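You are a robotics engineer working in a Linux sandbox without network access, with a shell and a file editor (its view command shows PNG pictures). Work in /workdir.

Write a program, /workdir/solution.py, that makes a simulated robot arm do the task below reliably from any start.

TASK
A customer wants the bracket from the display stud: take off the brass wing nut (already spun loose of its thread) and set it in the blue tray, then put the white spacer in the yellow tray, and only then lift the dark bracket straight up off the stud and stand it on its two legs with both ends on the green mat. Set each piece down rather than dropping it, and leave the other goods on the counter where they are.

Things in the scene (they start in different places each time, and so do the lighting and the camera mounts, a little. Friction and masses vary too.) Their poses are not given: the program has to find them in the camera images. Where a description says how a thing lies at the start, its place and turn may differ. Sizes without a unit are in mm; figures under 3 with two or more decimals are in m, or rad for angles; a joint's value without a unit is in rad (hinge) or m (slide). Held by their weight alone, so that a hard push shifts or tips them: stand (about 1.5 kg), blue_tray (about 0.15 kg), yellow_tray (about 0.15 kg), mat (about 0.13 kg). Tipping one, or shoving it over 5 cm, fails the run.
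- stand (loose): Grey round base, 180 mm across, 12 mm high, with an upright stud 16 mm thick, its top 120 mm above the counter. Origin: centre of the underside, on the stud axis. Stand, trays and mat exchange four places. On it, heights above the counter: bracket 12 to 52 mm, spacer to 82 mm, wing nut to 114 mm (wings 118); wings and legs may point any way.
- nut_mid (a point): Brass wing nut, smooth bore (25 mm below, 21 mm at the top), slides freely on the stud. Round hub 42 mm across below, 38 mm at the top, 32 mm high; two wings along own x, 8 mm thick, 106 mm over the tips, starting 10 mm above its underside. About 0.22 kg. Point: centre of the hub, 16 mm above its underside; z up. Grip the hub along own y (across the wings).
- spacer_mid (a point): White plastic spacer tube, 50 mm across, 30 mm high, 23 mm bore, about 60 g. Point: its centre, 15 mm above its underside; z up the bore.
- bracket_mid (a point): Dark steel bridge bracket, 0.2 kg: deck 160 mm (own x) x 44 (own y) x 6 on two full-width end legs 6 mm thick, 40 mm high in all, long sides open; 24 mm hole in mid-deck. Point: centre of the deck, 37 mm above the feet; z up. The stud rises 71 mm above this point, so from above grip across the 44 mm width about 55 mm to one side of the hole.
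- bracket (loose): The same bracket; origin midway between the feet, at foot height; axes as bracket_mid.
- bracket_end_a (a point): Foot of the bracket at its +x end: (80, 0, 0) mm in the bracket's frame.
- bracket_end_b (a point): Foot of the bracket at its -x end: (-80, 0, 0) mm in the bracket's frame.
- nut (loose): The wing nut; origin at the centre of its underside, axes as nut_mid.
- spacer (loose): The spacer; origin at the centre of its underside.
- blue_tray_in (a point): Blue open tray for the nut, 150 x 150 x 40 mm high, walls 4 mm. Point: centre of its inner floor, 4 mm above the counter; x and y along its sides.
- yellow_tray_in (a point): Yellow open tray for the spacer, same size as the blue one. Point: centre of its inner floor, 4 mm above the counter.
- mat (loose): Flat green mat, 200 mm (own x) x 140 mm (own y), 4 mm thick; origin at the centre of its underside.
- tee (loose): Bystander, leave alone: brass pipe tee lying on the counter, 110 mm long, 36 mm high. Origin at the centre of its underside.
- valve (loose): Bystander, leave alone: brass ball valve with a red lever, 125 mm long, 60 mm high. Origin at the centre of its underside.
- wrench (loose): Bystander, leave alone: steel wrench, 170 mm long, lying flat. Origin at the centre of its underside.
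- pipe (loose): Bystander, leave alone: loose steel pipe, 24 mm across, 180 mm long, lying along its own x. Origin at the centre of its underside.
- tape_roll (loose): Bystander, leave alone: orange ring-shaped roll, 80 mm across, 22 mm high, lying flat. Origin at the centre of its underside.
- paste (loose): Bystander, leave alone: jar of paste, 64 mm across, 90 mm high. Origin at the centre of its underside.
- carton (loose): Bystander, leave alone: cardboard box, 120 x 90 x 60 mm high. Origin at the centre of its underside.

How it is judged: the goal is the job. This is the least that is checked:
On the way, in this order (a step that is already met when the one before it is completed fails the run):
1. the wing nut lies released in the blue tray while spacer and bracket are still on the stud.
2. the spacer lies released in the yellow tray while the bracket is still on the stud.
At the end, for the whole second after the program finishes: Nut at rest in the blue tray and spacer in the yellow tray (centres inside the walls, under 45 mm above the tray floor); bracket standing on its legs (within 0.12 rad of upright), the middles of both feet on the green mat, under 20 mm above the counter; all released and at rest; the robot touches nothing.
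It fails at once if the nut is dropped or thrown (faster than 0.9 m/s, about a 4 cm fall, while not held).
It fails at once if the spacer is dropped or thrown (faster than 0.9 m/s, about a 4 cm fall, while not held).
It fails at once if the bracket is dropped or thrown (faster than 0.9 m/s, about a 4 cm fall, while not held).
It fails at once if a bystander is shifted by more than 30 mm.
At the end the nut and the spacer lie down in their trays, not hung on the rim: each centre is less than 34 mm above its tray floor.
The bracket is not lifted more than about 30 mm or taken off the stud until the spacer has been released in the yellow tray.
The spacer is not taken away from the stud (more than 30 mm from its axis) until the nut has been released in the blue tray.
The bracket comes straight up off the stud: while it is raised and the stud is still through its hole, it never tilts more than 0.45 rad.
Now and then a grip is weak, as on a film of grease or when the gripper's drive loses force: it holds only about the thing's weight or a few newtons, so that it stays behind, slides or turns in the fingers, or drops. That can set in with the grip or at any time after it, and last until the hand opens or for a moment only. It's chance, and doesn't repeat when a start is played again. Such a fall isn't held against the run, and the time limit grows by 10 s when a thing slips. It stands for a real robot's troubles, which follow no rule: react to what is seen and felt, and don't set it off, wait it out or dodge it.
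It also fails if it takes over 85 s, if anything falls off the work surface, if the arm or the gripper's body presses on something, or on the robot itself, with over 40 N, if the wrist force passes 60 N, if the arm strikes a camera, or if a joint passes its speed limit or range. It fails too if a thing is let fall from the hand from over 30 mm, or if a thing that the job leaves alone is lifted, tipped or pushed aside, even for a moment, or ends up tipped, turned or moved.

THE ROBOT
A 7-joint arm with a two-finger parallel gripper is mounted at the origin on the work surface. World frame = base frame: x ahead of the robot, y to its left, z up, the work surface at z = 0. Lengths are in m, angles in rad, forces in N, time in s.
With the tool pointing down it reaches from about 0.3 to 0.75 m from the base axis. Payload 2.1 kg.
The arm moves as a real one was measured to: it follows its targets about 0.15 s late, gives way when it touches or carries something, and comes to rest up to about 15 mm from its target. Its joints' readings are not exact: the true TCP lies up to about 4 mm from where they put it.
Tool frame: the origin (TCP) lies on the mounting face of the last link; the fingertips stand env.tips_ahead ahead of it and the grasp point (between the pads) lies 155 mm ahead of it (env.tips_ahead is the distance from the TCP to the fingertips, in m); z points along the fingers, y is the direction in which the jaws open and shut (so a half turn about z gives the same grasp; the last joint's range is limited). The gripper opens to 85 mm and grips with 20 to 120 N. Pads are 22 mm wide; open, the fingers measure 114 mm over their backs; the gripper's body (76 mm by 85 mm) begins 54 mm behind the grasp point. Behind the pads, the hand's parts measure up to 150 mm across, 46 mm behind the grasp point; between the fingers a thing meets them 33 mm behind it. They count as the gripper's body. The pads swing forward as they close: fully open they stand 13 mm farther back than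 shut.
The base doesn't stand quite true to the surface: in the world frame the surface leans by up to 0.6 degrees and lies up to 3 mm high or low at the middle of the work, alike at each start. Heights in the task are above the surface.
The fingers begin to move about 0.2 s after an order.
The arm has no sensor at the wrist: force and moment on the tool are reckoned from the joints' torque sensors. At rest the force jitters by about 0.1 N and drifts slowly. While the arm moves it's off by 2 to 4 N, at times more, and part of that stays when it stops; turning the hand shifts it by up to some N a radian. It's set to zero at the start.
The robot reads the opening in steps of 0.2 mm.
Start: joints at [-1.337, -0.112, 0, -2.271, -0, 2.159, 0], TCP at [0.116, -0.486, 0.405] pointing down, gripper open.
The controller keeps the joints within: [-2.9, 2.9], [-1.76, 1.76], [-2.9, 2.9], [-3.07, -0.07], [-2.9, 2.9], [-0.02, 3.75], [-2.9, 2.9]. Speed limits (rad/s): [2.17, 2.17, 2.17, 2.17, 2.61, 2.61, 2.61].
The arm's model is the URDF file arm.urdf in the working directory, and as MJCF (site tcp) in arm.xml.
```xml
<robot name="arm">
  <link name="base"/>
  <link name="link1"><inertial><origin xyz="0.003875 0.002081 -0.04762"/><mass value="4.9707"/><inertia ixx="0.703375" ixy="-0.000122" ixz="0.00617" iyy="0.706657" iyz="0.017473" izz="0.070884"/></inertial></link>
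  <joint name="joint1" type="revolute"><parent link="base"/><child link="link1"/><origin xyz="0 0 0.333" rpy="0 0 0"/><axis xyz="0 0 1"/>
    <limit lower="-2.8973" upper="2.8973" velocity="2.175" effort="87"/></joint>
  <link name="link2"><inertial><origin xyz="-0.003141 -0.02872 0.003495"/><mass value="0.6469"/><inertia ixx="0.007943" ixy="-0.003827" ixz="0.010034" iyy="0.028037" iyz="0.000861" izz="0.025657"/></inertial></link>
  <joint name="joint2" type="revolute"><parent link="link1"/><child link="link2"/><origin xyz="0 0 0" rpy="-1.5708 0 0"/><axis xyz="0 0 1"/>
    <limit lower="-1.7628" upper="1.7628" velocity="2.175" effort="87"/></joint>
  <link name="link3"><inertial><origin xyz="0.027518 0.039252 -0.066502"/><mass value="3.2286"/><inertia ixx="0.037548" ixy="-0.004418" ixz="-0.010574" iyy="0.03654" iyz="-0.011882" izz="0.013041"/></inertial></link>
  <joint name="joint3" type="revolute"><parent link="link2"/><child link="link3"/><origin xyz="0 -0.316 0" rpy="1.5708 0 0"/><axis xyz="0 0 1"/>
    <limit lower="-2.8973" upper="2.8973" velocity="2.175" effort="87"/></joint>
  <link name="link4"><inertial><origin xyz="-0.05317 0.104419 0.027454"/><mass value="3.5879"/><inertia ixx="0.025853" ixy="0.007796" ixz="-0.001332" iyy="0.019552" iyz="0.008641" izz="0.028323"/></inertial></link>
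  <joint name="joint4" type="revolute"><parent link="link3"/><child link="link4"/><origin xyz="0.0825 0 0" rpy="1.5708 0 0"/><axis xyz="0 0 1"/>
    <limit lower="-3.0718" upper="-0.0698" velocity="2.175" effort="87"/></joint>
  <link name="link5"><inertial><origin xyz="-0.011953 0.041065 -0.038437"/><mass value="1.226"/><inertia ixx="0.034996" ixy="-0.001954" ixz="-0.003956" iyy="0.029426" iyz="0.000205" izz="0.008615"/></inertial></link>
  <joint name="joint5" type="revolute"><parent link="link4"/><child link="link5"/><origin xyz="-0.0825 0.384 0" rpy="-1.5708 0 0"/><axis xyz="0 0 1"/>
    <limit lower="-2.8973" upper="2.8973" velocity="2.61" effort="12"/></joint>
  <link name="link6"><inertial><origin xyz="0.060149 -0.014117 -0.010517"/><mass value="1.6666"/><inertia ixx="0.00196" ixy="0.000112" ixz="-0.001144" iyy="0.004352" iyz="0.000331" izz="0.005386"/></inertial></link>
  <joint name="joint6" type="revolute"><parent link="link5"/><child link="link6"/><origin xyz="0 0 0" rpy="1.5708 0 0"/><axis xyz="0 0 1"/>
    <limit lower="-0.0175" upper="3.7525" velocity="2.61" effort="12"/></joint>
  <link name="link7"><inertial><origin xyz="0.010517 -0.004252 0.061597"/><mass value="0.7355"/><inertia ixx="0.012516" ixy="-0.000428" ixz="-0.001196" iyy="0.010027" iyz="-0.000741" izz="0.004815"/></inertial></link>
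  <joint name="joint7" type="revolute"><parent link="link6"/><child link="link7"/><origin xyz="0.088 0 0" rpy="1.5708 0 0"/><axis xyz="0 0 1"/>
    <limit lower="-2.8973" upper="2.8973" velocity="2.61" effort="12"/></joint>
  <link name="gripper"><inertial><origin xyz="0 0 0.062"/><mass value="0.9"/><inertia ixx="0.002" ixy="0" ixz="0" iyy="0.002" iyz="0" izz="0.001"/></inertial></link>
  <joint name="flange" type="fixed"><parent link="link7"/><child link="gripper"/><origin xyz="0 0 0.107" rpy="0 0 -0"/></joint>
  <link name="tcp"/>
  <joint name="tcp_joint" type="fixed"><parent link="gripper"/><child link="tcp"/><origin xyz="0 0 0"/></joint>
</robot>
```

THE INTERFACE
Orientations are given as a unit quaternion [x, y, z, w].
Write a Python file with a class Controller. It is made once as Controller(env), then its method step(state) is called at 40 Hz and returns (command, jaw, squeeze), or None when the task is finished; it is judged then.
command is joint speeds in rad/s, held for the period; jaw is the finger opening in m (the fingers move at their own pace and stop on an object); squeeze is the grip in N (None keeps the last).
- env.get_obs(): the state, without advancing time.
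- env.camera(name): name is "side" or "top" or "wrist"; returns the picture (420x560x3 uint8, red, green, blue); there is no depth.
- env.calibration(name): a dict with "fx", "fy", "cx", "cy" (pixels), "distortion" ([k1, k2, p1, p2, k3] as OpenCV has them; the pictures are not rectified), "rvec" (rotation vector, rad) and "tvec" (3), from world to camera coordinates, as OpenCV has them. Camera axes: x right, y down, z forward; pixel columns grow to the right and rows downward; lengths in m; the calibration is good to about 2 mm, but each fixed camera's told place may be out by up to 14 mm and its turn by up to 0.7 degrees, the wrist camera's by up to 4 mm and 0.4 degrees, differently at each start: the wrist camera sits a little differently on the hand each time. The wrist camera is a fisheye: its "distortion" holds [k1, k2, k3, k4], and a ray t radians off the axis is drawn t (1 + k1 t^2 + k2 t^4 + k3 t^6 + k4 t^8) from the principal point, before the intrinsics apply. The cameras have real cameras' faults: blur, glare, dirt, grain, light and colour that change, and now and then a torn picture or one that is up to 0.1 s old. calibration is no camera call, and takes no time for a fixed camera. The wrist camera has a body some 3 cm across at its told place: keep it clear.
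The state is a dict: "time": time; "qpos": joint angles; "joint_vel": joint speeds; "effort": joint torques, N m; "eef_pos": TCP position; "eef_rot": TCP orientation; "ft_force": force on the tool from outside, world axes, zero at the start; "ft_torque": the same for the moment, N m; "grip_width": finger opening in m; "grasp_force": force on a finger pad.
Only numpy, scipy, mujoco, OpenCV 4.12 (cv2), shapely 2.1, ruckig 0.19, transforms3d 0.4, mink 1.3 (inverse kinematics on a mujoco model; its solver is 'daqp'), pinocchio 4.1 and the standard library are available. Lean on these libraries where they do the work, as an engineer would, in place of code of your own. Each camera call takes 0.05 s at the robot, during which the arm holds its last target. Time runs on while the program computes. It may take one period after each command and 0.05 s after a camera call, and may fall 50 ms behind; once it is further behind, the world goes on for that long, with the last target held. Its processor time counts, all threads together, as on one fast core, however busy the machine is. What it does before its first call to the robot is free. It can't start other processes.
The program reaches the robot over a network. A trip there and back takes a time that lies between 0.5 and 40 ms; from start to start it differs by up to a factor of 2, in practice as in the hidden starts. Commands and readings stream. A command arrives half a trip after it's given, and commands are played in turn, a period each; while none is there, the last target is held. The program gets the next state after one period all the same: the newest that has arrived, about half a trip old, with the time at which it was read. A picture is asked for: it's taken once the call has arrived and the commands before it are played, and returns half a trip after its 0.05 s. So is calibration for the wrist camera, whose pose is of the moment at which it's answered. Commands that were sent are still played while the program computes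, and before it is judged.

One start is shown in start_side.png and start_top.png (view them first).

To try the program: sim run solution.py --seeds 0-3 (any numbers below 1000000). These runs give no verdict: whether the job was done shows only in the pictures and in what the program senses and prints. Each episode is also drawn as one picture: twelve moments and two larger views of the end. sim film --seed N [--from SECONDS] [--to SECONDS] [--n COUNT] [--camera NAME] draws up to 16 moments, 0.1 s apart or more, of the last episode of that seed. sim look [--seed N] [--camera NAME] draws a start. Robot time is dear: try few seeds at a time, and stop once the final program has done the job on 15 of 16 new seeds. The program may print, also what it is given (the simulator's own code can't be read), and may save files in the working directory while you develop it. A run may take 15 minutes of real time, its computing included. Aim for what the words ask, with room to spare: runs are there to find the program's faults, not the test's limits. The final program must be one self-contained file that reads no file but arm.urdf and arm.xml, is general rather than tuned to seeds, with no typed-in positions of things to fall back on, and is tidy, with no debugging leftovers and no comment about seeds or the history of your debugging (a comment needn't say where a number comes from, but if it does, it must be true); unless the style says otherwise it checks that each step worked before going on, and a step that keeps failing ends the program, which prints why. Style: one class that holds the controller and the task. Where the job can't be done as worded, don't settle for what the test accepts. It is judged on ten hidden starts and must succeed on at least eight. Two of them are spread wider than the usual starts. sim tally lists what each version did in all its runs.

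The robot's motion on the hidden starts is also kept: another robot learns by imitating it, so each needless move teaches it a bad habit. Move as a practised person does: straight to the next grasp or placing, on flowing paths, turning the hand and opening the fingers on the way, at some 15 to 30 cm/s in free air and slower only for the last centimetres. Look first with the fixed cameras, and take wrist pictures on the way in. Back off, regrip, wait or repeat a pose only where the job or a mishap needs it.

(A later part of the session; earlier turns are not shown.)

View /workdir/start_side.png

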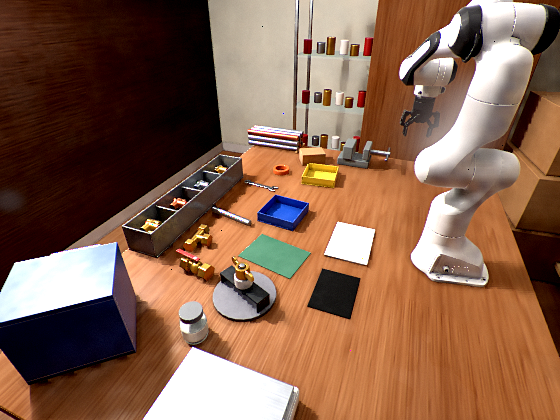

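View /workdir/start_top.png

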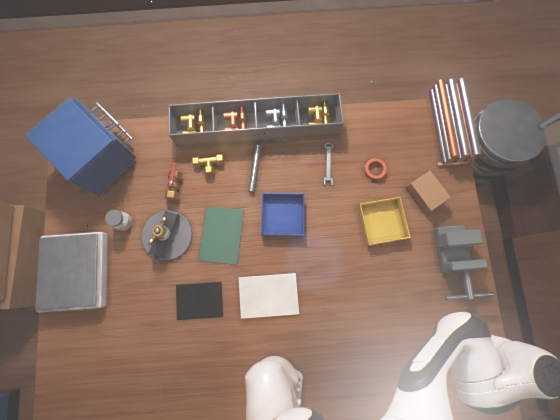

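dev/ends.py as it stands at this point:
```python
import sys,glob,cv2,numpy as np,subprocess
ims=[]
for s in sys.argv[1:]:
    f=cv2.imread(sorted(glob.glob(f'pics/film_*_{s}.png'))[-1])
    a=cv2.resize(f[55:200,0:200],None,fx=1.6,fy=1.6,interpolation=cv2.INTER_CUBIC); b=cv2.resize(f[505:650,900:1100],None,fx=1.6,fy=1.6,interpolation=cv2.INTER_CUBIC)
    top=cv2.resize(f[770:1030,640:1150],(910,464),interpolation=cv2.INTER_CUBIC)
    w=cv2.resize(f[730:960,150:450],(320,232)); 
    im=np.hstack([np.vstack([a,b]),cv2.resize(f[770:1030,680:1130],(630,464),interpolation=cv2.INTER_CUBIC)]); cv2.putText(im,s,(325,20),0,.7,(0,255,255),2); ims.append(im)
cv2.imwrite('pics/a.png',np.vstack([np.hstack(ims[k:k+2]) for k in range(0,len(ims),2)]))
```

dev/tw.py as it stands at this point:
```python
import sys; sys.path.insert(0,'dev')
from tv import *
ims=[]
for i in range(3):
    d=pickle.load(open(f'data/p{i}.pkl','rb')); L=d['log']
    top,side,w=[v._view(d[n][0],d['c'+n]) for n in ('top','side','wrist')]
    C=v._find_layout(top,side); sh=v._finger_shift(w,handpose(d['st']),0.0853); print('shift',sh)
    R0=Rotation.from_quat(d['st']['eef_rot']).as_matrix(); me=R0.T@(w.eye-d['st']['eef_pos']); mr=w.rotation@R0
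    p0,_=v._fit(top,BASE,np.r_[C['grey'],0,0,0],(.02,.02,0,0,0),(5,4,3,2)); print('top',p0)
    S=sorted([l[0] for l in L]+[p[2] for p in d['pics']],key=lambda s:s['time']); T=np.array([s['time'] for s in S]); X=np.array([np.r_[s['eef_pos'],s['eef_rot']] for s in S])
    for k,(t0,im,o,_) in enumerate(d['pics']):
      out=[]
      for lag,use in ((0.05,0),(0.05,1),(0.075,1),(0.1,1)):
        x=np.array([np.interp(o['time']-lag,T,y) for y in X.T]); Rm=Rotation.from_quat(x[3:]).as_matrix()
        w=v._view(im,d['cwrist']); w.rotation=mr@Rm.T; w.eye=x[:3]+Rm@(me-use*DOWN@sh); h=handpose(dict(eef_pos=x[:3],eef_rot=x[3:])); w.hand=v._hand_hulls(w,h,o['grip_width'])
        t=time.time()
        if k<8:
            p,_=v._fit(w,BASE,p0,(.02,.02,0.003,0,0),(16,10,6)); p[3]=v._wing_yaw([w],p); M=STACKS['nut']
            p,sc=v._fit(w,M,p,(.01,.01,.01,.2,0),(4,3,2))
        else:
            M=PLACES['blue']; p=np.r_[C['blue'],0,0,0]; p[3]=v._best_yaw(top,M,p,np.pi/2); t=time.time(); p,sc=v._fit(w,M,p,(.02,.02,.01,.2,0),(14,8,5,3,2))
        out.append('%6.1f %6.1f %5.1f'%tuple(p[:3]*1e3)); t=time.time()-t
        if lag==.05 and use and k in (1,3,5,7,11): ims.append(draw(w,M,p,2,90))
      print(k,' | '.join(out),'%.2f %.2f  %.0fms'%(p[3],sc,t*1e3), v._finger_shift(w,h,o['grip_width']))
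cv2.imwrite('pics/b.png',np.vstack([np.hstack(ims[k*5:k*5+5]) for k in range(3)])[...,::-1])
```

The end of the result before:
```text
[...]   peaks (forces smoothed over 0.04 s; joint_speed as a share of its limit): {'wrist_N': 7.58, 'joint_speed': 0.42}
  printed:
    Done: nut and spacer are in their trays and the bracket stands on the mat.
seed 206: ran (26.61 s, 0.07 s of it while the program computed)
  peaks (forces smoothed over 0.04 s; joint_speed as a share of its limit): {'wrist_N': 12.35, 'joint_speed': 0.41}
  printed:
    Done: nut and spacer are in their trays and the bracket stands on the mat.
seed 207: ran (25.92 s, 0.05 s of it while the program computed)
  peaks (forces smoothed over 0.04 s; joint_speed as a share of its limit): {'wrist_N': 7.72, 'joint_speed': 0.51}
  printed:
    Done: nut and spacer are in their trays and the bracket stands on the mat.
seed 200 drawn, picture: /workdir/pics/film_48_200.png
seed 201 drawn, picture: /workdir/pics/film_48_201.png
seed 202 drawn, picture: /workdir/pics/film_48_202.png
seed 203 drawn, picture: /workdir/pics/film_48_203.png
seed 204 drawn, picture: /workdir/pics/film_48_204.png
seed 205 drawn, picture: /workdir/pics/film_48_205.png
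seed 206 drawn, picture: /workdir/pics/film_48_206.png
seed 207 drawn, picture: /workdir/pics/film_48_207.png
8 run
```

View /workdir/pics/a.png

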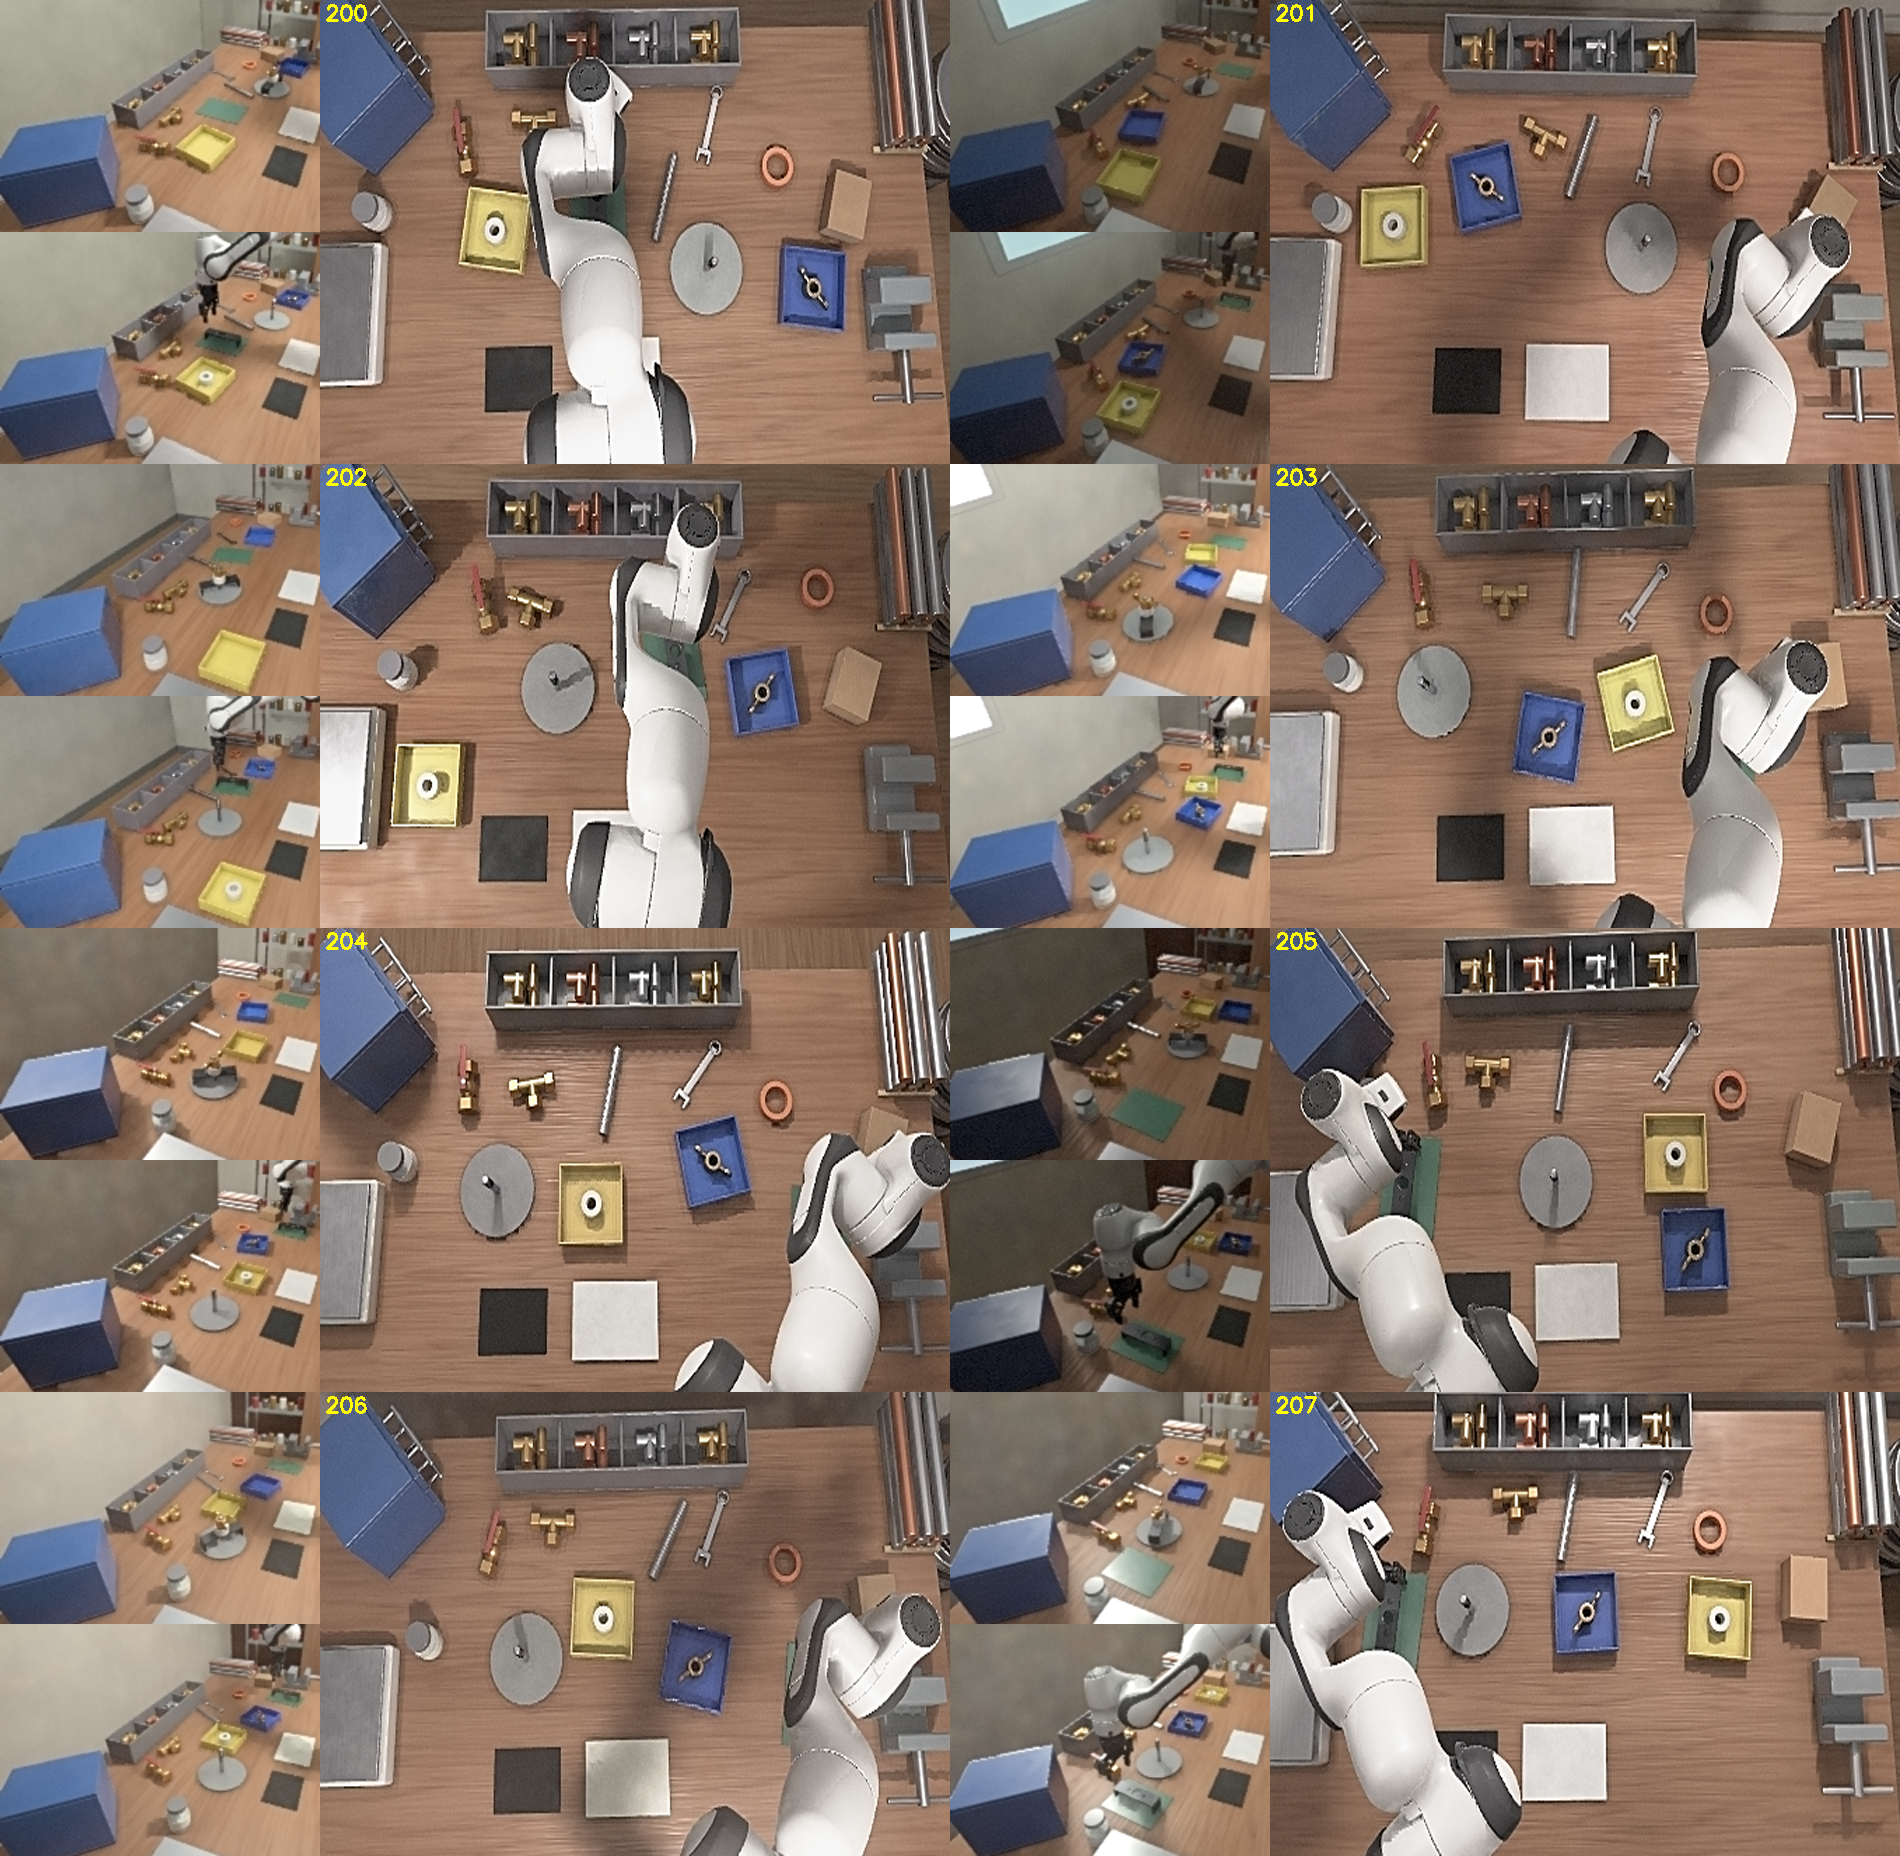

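```bash
cd /workdir; sim run solution.py --seeds 208-215; python dev/ends.py 208 209 210 211 212 213 214 215
python - <<'E'
import cv2,glob,numpy as np
ims=[]
for s in range(200,216):
    f=cv2.imread(sorted(glob.glob(f'pics/film_*_{s}.png'))[-1]); im=cv2.resize(f[770:970,150:450],None,fx=1.4,fy=1.4); cv2.putText(im,str(s),(5,20),0,.7,(0,255,255),2); ims.append(im)
cv2.imwrite('pics/b.png',np.vstack([np.hstack(ims[k:k+4]) for k in range(0,16,4)]))
E
sim tally; grep -n "print(" solution.py
```

View /workdir/pics/a.png

View /workdir/pics/b.png

```text
seed 208: ran (26.96 s, 0.08 s of it while the program computed)
  peaks (forces smoothed over 0.04 s; joint_speed as a share of its limit): {'wrist_N': 7.89, 'joint_speed': 0.4}
  printed:
    Done: nut and spacer are in their trays and the bracket stands on the mat.
seed 209: ran (28.49 s, 0.08 s of it while the program computed)
  peaks (forces smoothed over 0.04 s; joint_speed as a share of its limit): {'wrist_N': 8.84, 'joint_speed': 0.47}
  printed:
    Done: nut and spacer are in their trays and the bracket stands on the mat.
seed 210: ran (30.28 s, 0.07 s of it while the program computed)
  peaks (forces smoothed over 0.04 s; joint_speed as a share of its limit): {'wrist_N': 8.48, 'joint_speed': 0.43}
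  printed:
    14.5 s: the spacer was not held firmly.
    Done: nut and spacer are in their trays and the bracket stands on the mat.
seed 211: ran (29.96 s, 0.07 s of it while the program computed)
  peaks (forces smoothed over 0.04 s; joint_speed as a share of its limit): {'wrist_N': 13.7, 'joint_speed': 0.34}
  printed:
    12.4 s: the spacer was not held firmly.
    21.0 s: the bracket was not held firmly.
    Done: nut and spacer are in their trays and the bracket stands on the mat.
seed 212: ran (26.82 s, 0.11 s of it while the program computed)
  peaks (forces smoothed over 0.04 s; joint_speed as a share of its limit): {'wrist_N': 9.6, 'joint_speed': 0.59}
  printed:
    Done: nut and spacer are in their trays and the bracket stands on the mat.
seed 213: ran (25.11 s, 0.08 s of it while the program computed)
  peaks (forces smoothed over 0.04 s; joint_speed as a share of its limit): {'wrist_N': 7.71, 'joint_speed': 0.36}
  printed:
    Done: nut and spacer are in their trays and the bracket stands on the mat.
seed 214: ran (26.44 s, 0.08 s of it while the program computed)
  peaks (forces smoothed over 0.04 s; joint_speed as a share of its limit): {'wrist_N': 7.53, 'joint_speed': 0.59}
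  printed:
    Done: nut and spacer are in their trays and the bracket stands on the mat.
seed 215: ran (26.35 s, 0.08 s of it while the program computed)
  peaks (forces smoothed over 0.04 s; joint_speed as a share of its limit): {'wrist_N': 11.36, 'joint_speed': 0.38}
  printed:
    Done: nut and spacer are in their trays and the bracket stands on the mat.
seed 208 drawn, picture: /workdir/pics/film_56_208.png
seed 209 drawn, picture: /workdir/pics/film_56_209.png
seed 210 drawn, picture: /workdir/pics/film_56_210.png
seed 211 drawn, picture: /workdir/pics/film_56_211.png
seed 212 drawn, picture: /workdir/pics/film_56_212.png
seed 213 drawn, picture: /workdir/pics/film_56_213.png
seed 214 drawn, picture: /workdir/pics/film_56_214.png
seed 215 drawn, picture: /workdir/pics/film_56_215.png
8 run
version 1, dev/probe0.py: 2 runs, on seeds 0-1; peak wrist force 0 N, highest fall 0 mm, largest shift of a thing to be left alone 0 mm
version 2, dev/probe0.py: 14 runs, on seeds 2-15; peak wrist force 0 N, highest fall 0 mm, largest shift of a thing to be left alone 0 mm
version 3, dev/probe1.py: 3 runs, on seeds 0-2; peak wrist force 4 N, highest fall 0 mm, largest shift of a thing to be left alone 0 mm
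version 4, logged.py: 1 runs, on seeds 1; peak wrist force 29 N, highest fall 0 mm, largest shift of a thing to be left alone 0 mm
version 5, logged.py: 6 runs, on seeds 2-7; peak wrist force 32 N, highest fall 0 mm, largest shift of a thing to be left alone 0 mm
version 6, forced.py: 3 runs, on seeds 8-10; peak wrist force 8 N, highest fall 136 mm, largest shift of a thing to be left alone 0 mm
version 7, forced.py: 3 runs, on seeds 9,11-12; peak wrist force 13 N, highest fall 123 mm, largest shift of a thing to be left alone 0 mm
version 8, solution.py: 8 runs, on seeds 100-107; peak wrist force 9 N, highest fall 0 mm, largest shift of a thing to be left alone 0 mm
version 9, solution.py as it stands: 16 runs, on seeds 200-215; peak wrist force 14 N, highest fall 2 mm, largest shift of a thing to be left alone 0 mm
208:            print("Stopped: the stand, the trays and the mat are not all to be seen.")
214:                print(f"Stopped: the {name} {reason}.")
217:            print("Done: nut and spacer are in their trays and the bracket stands on the mat.")
227:            print(f"{self.state['time']:.1f} s: the {piece.name} {trouble}.")
```

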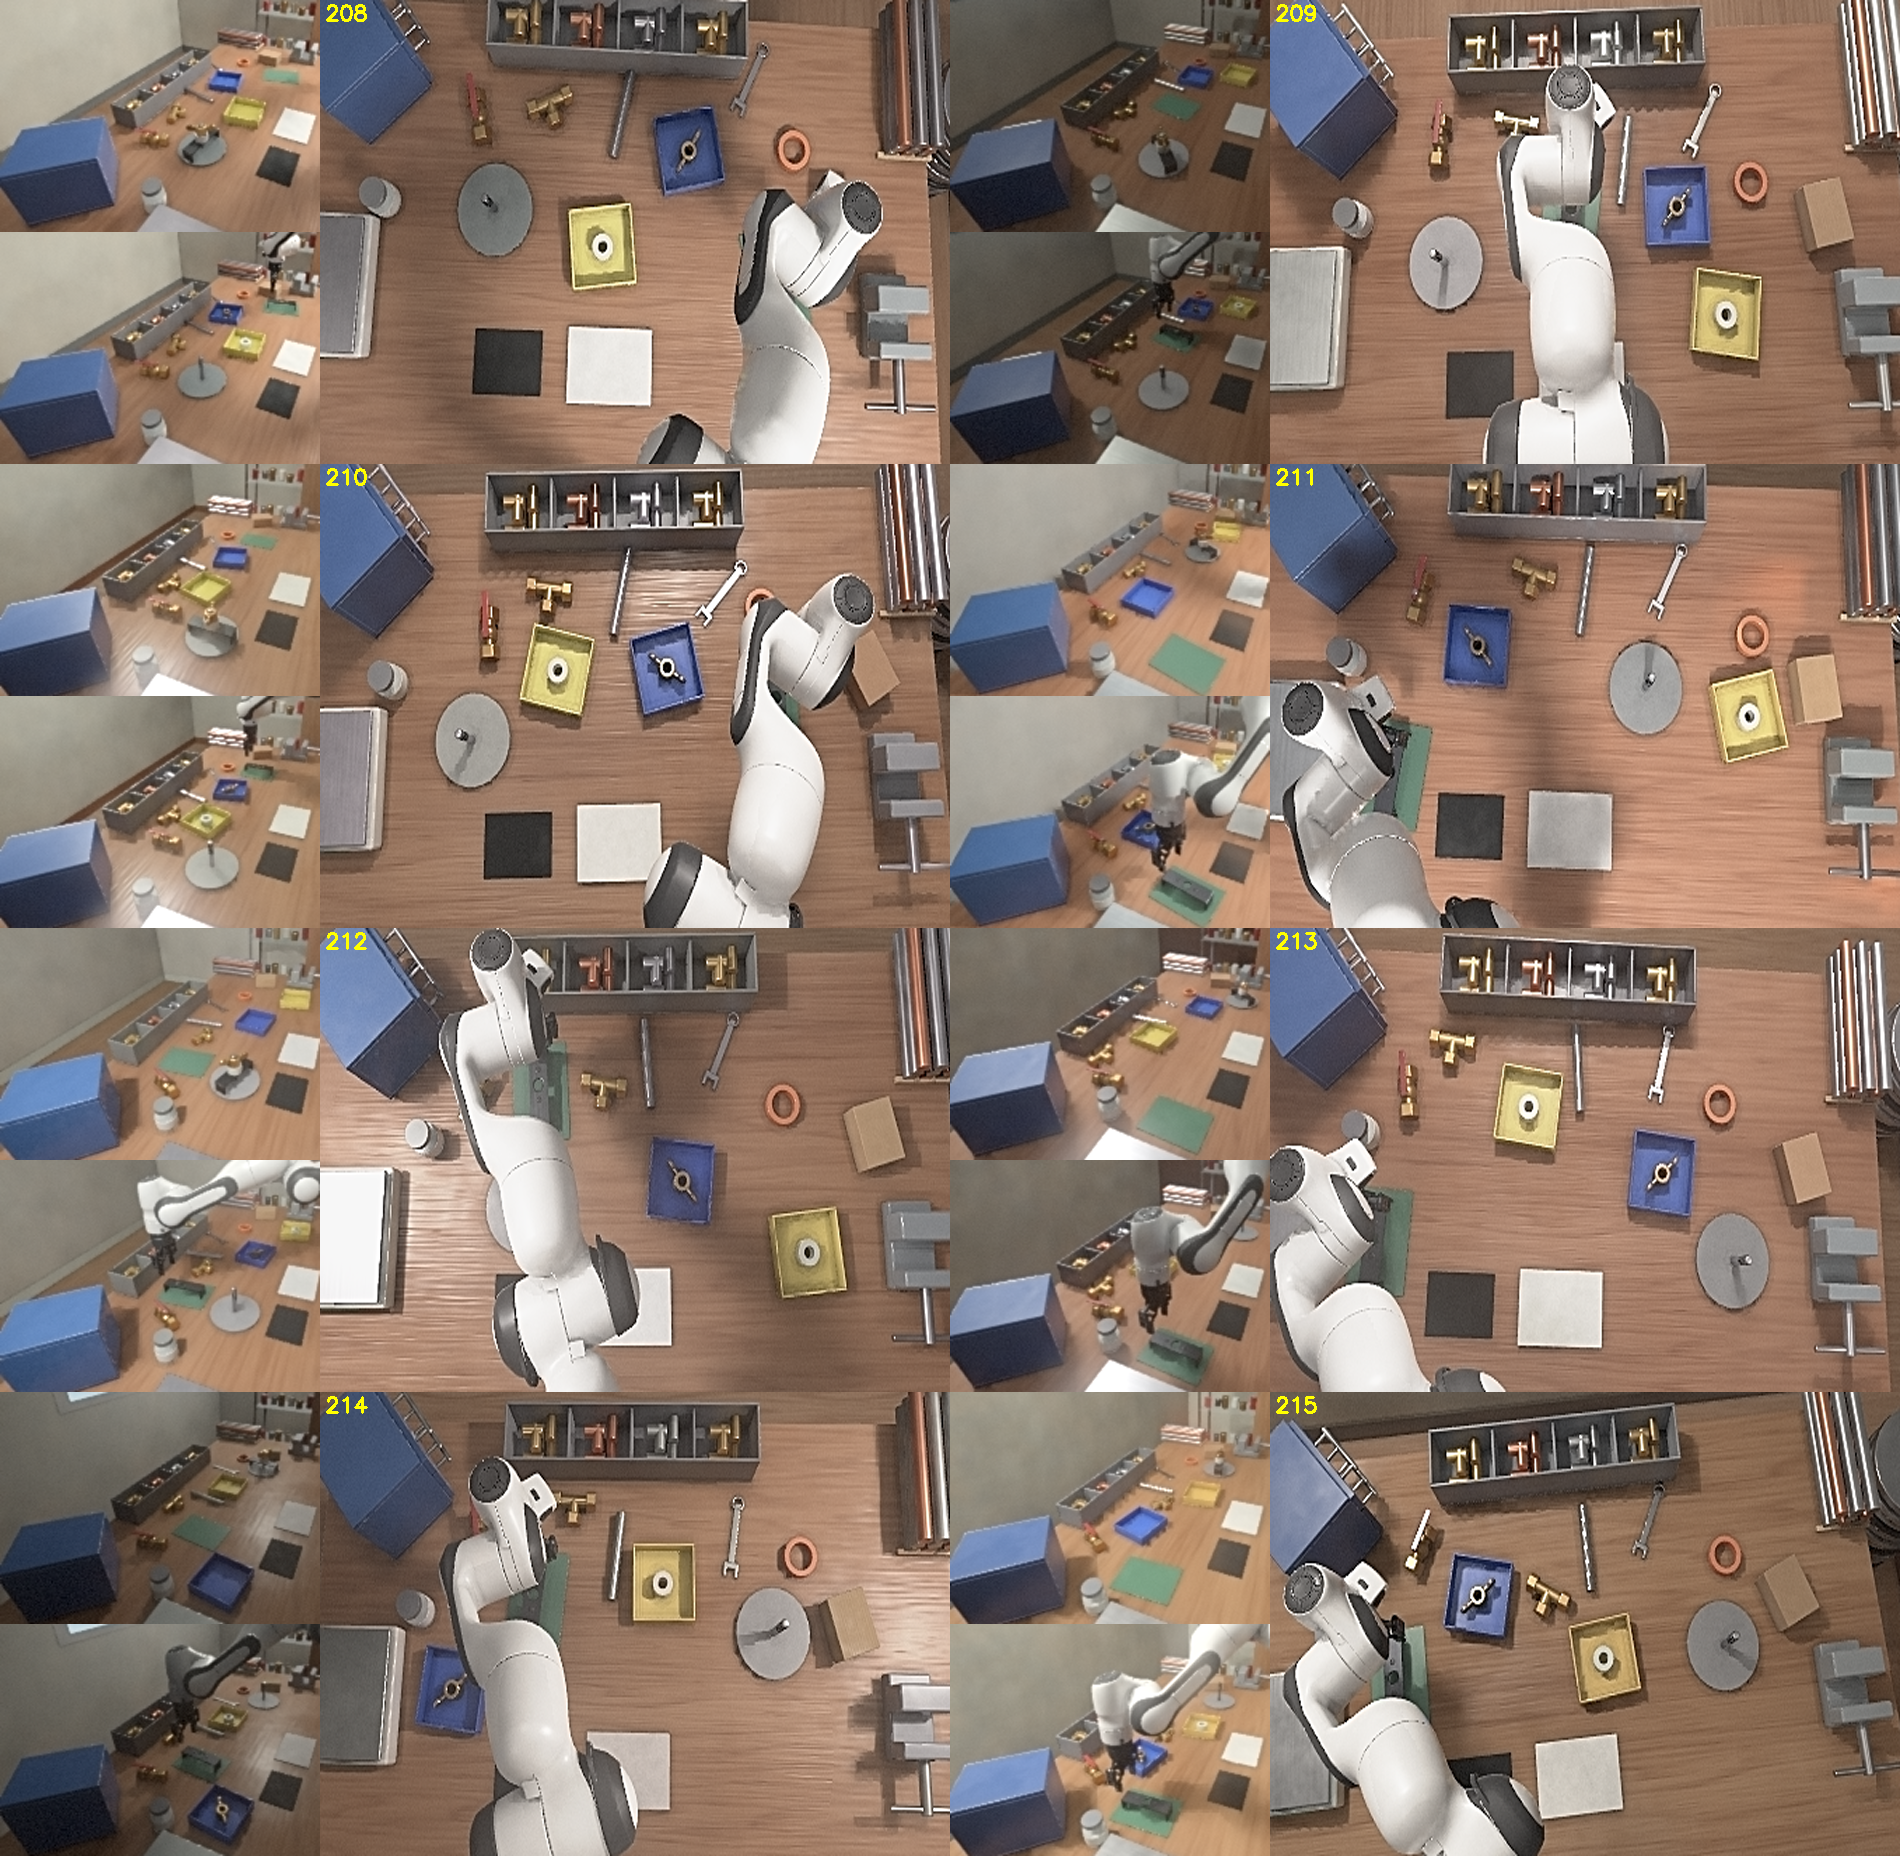

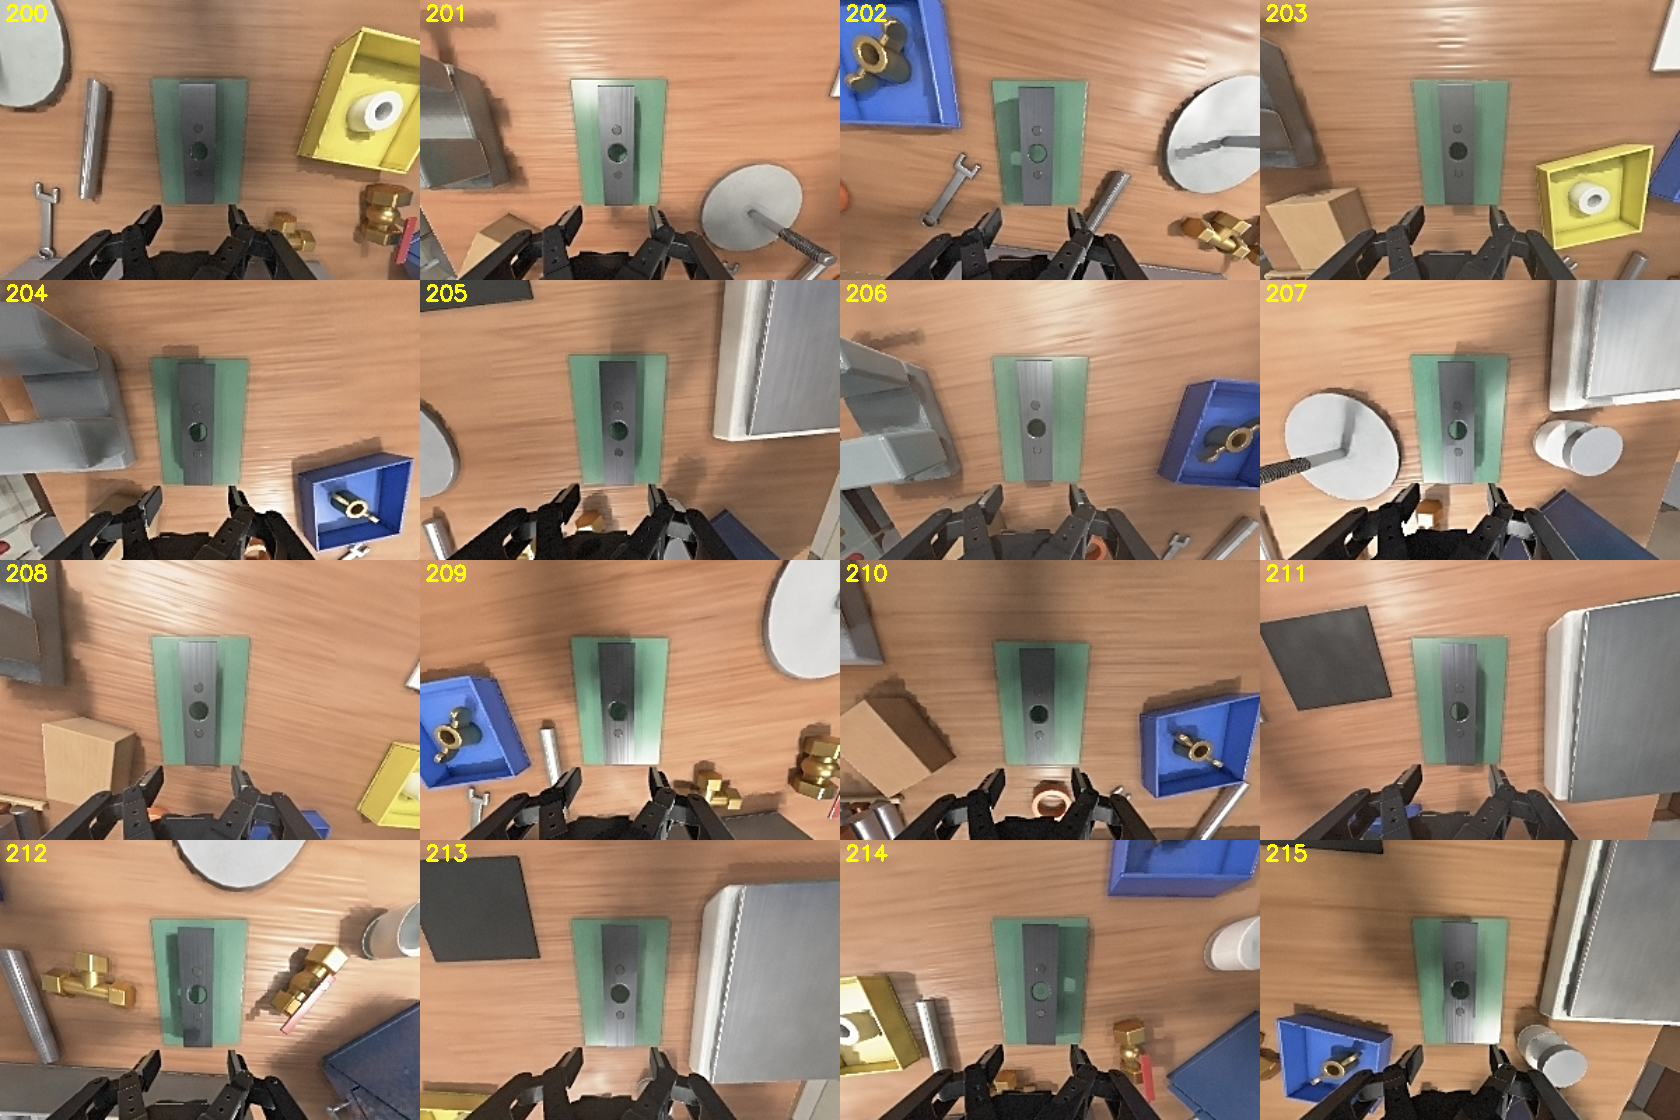

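```bash
cd /workdir; mv logged.py forced.py dev/; rm -rf __pycache__; sim tally solution.py | tail -1; ls
```

```text
version 9, solution.py as it stands: 16 runs, on seeds 200-215; peak wrist force 14 N, highest fall 2 mm, largest shift of a thing to be left alone 0 mm
arm.urdf
arm.xml
data
dev
pics
solution.py
start_side.png
start_top.png
```

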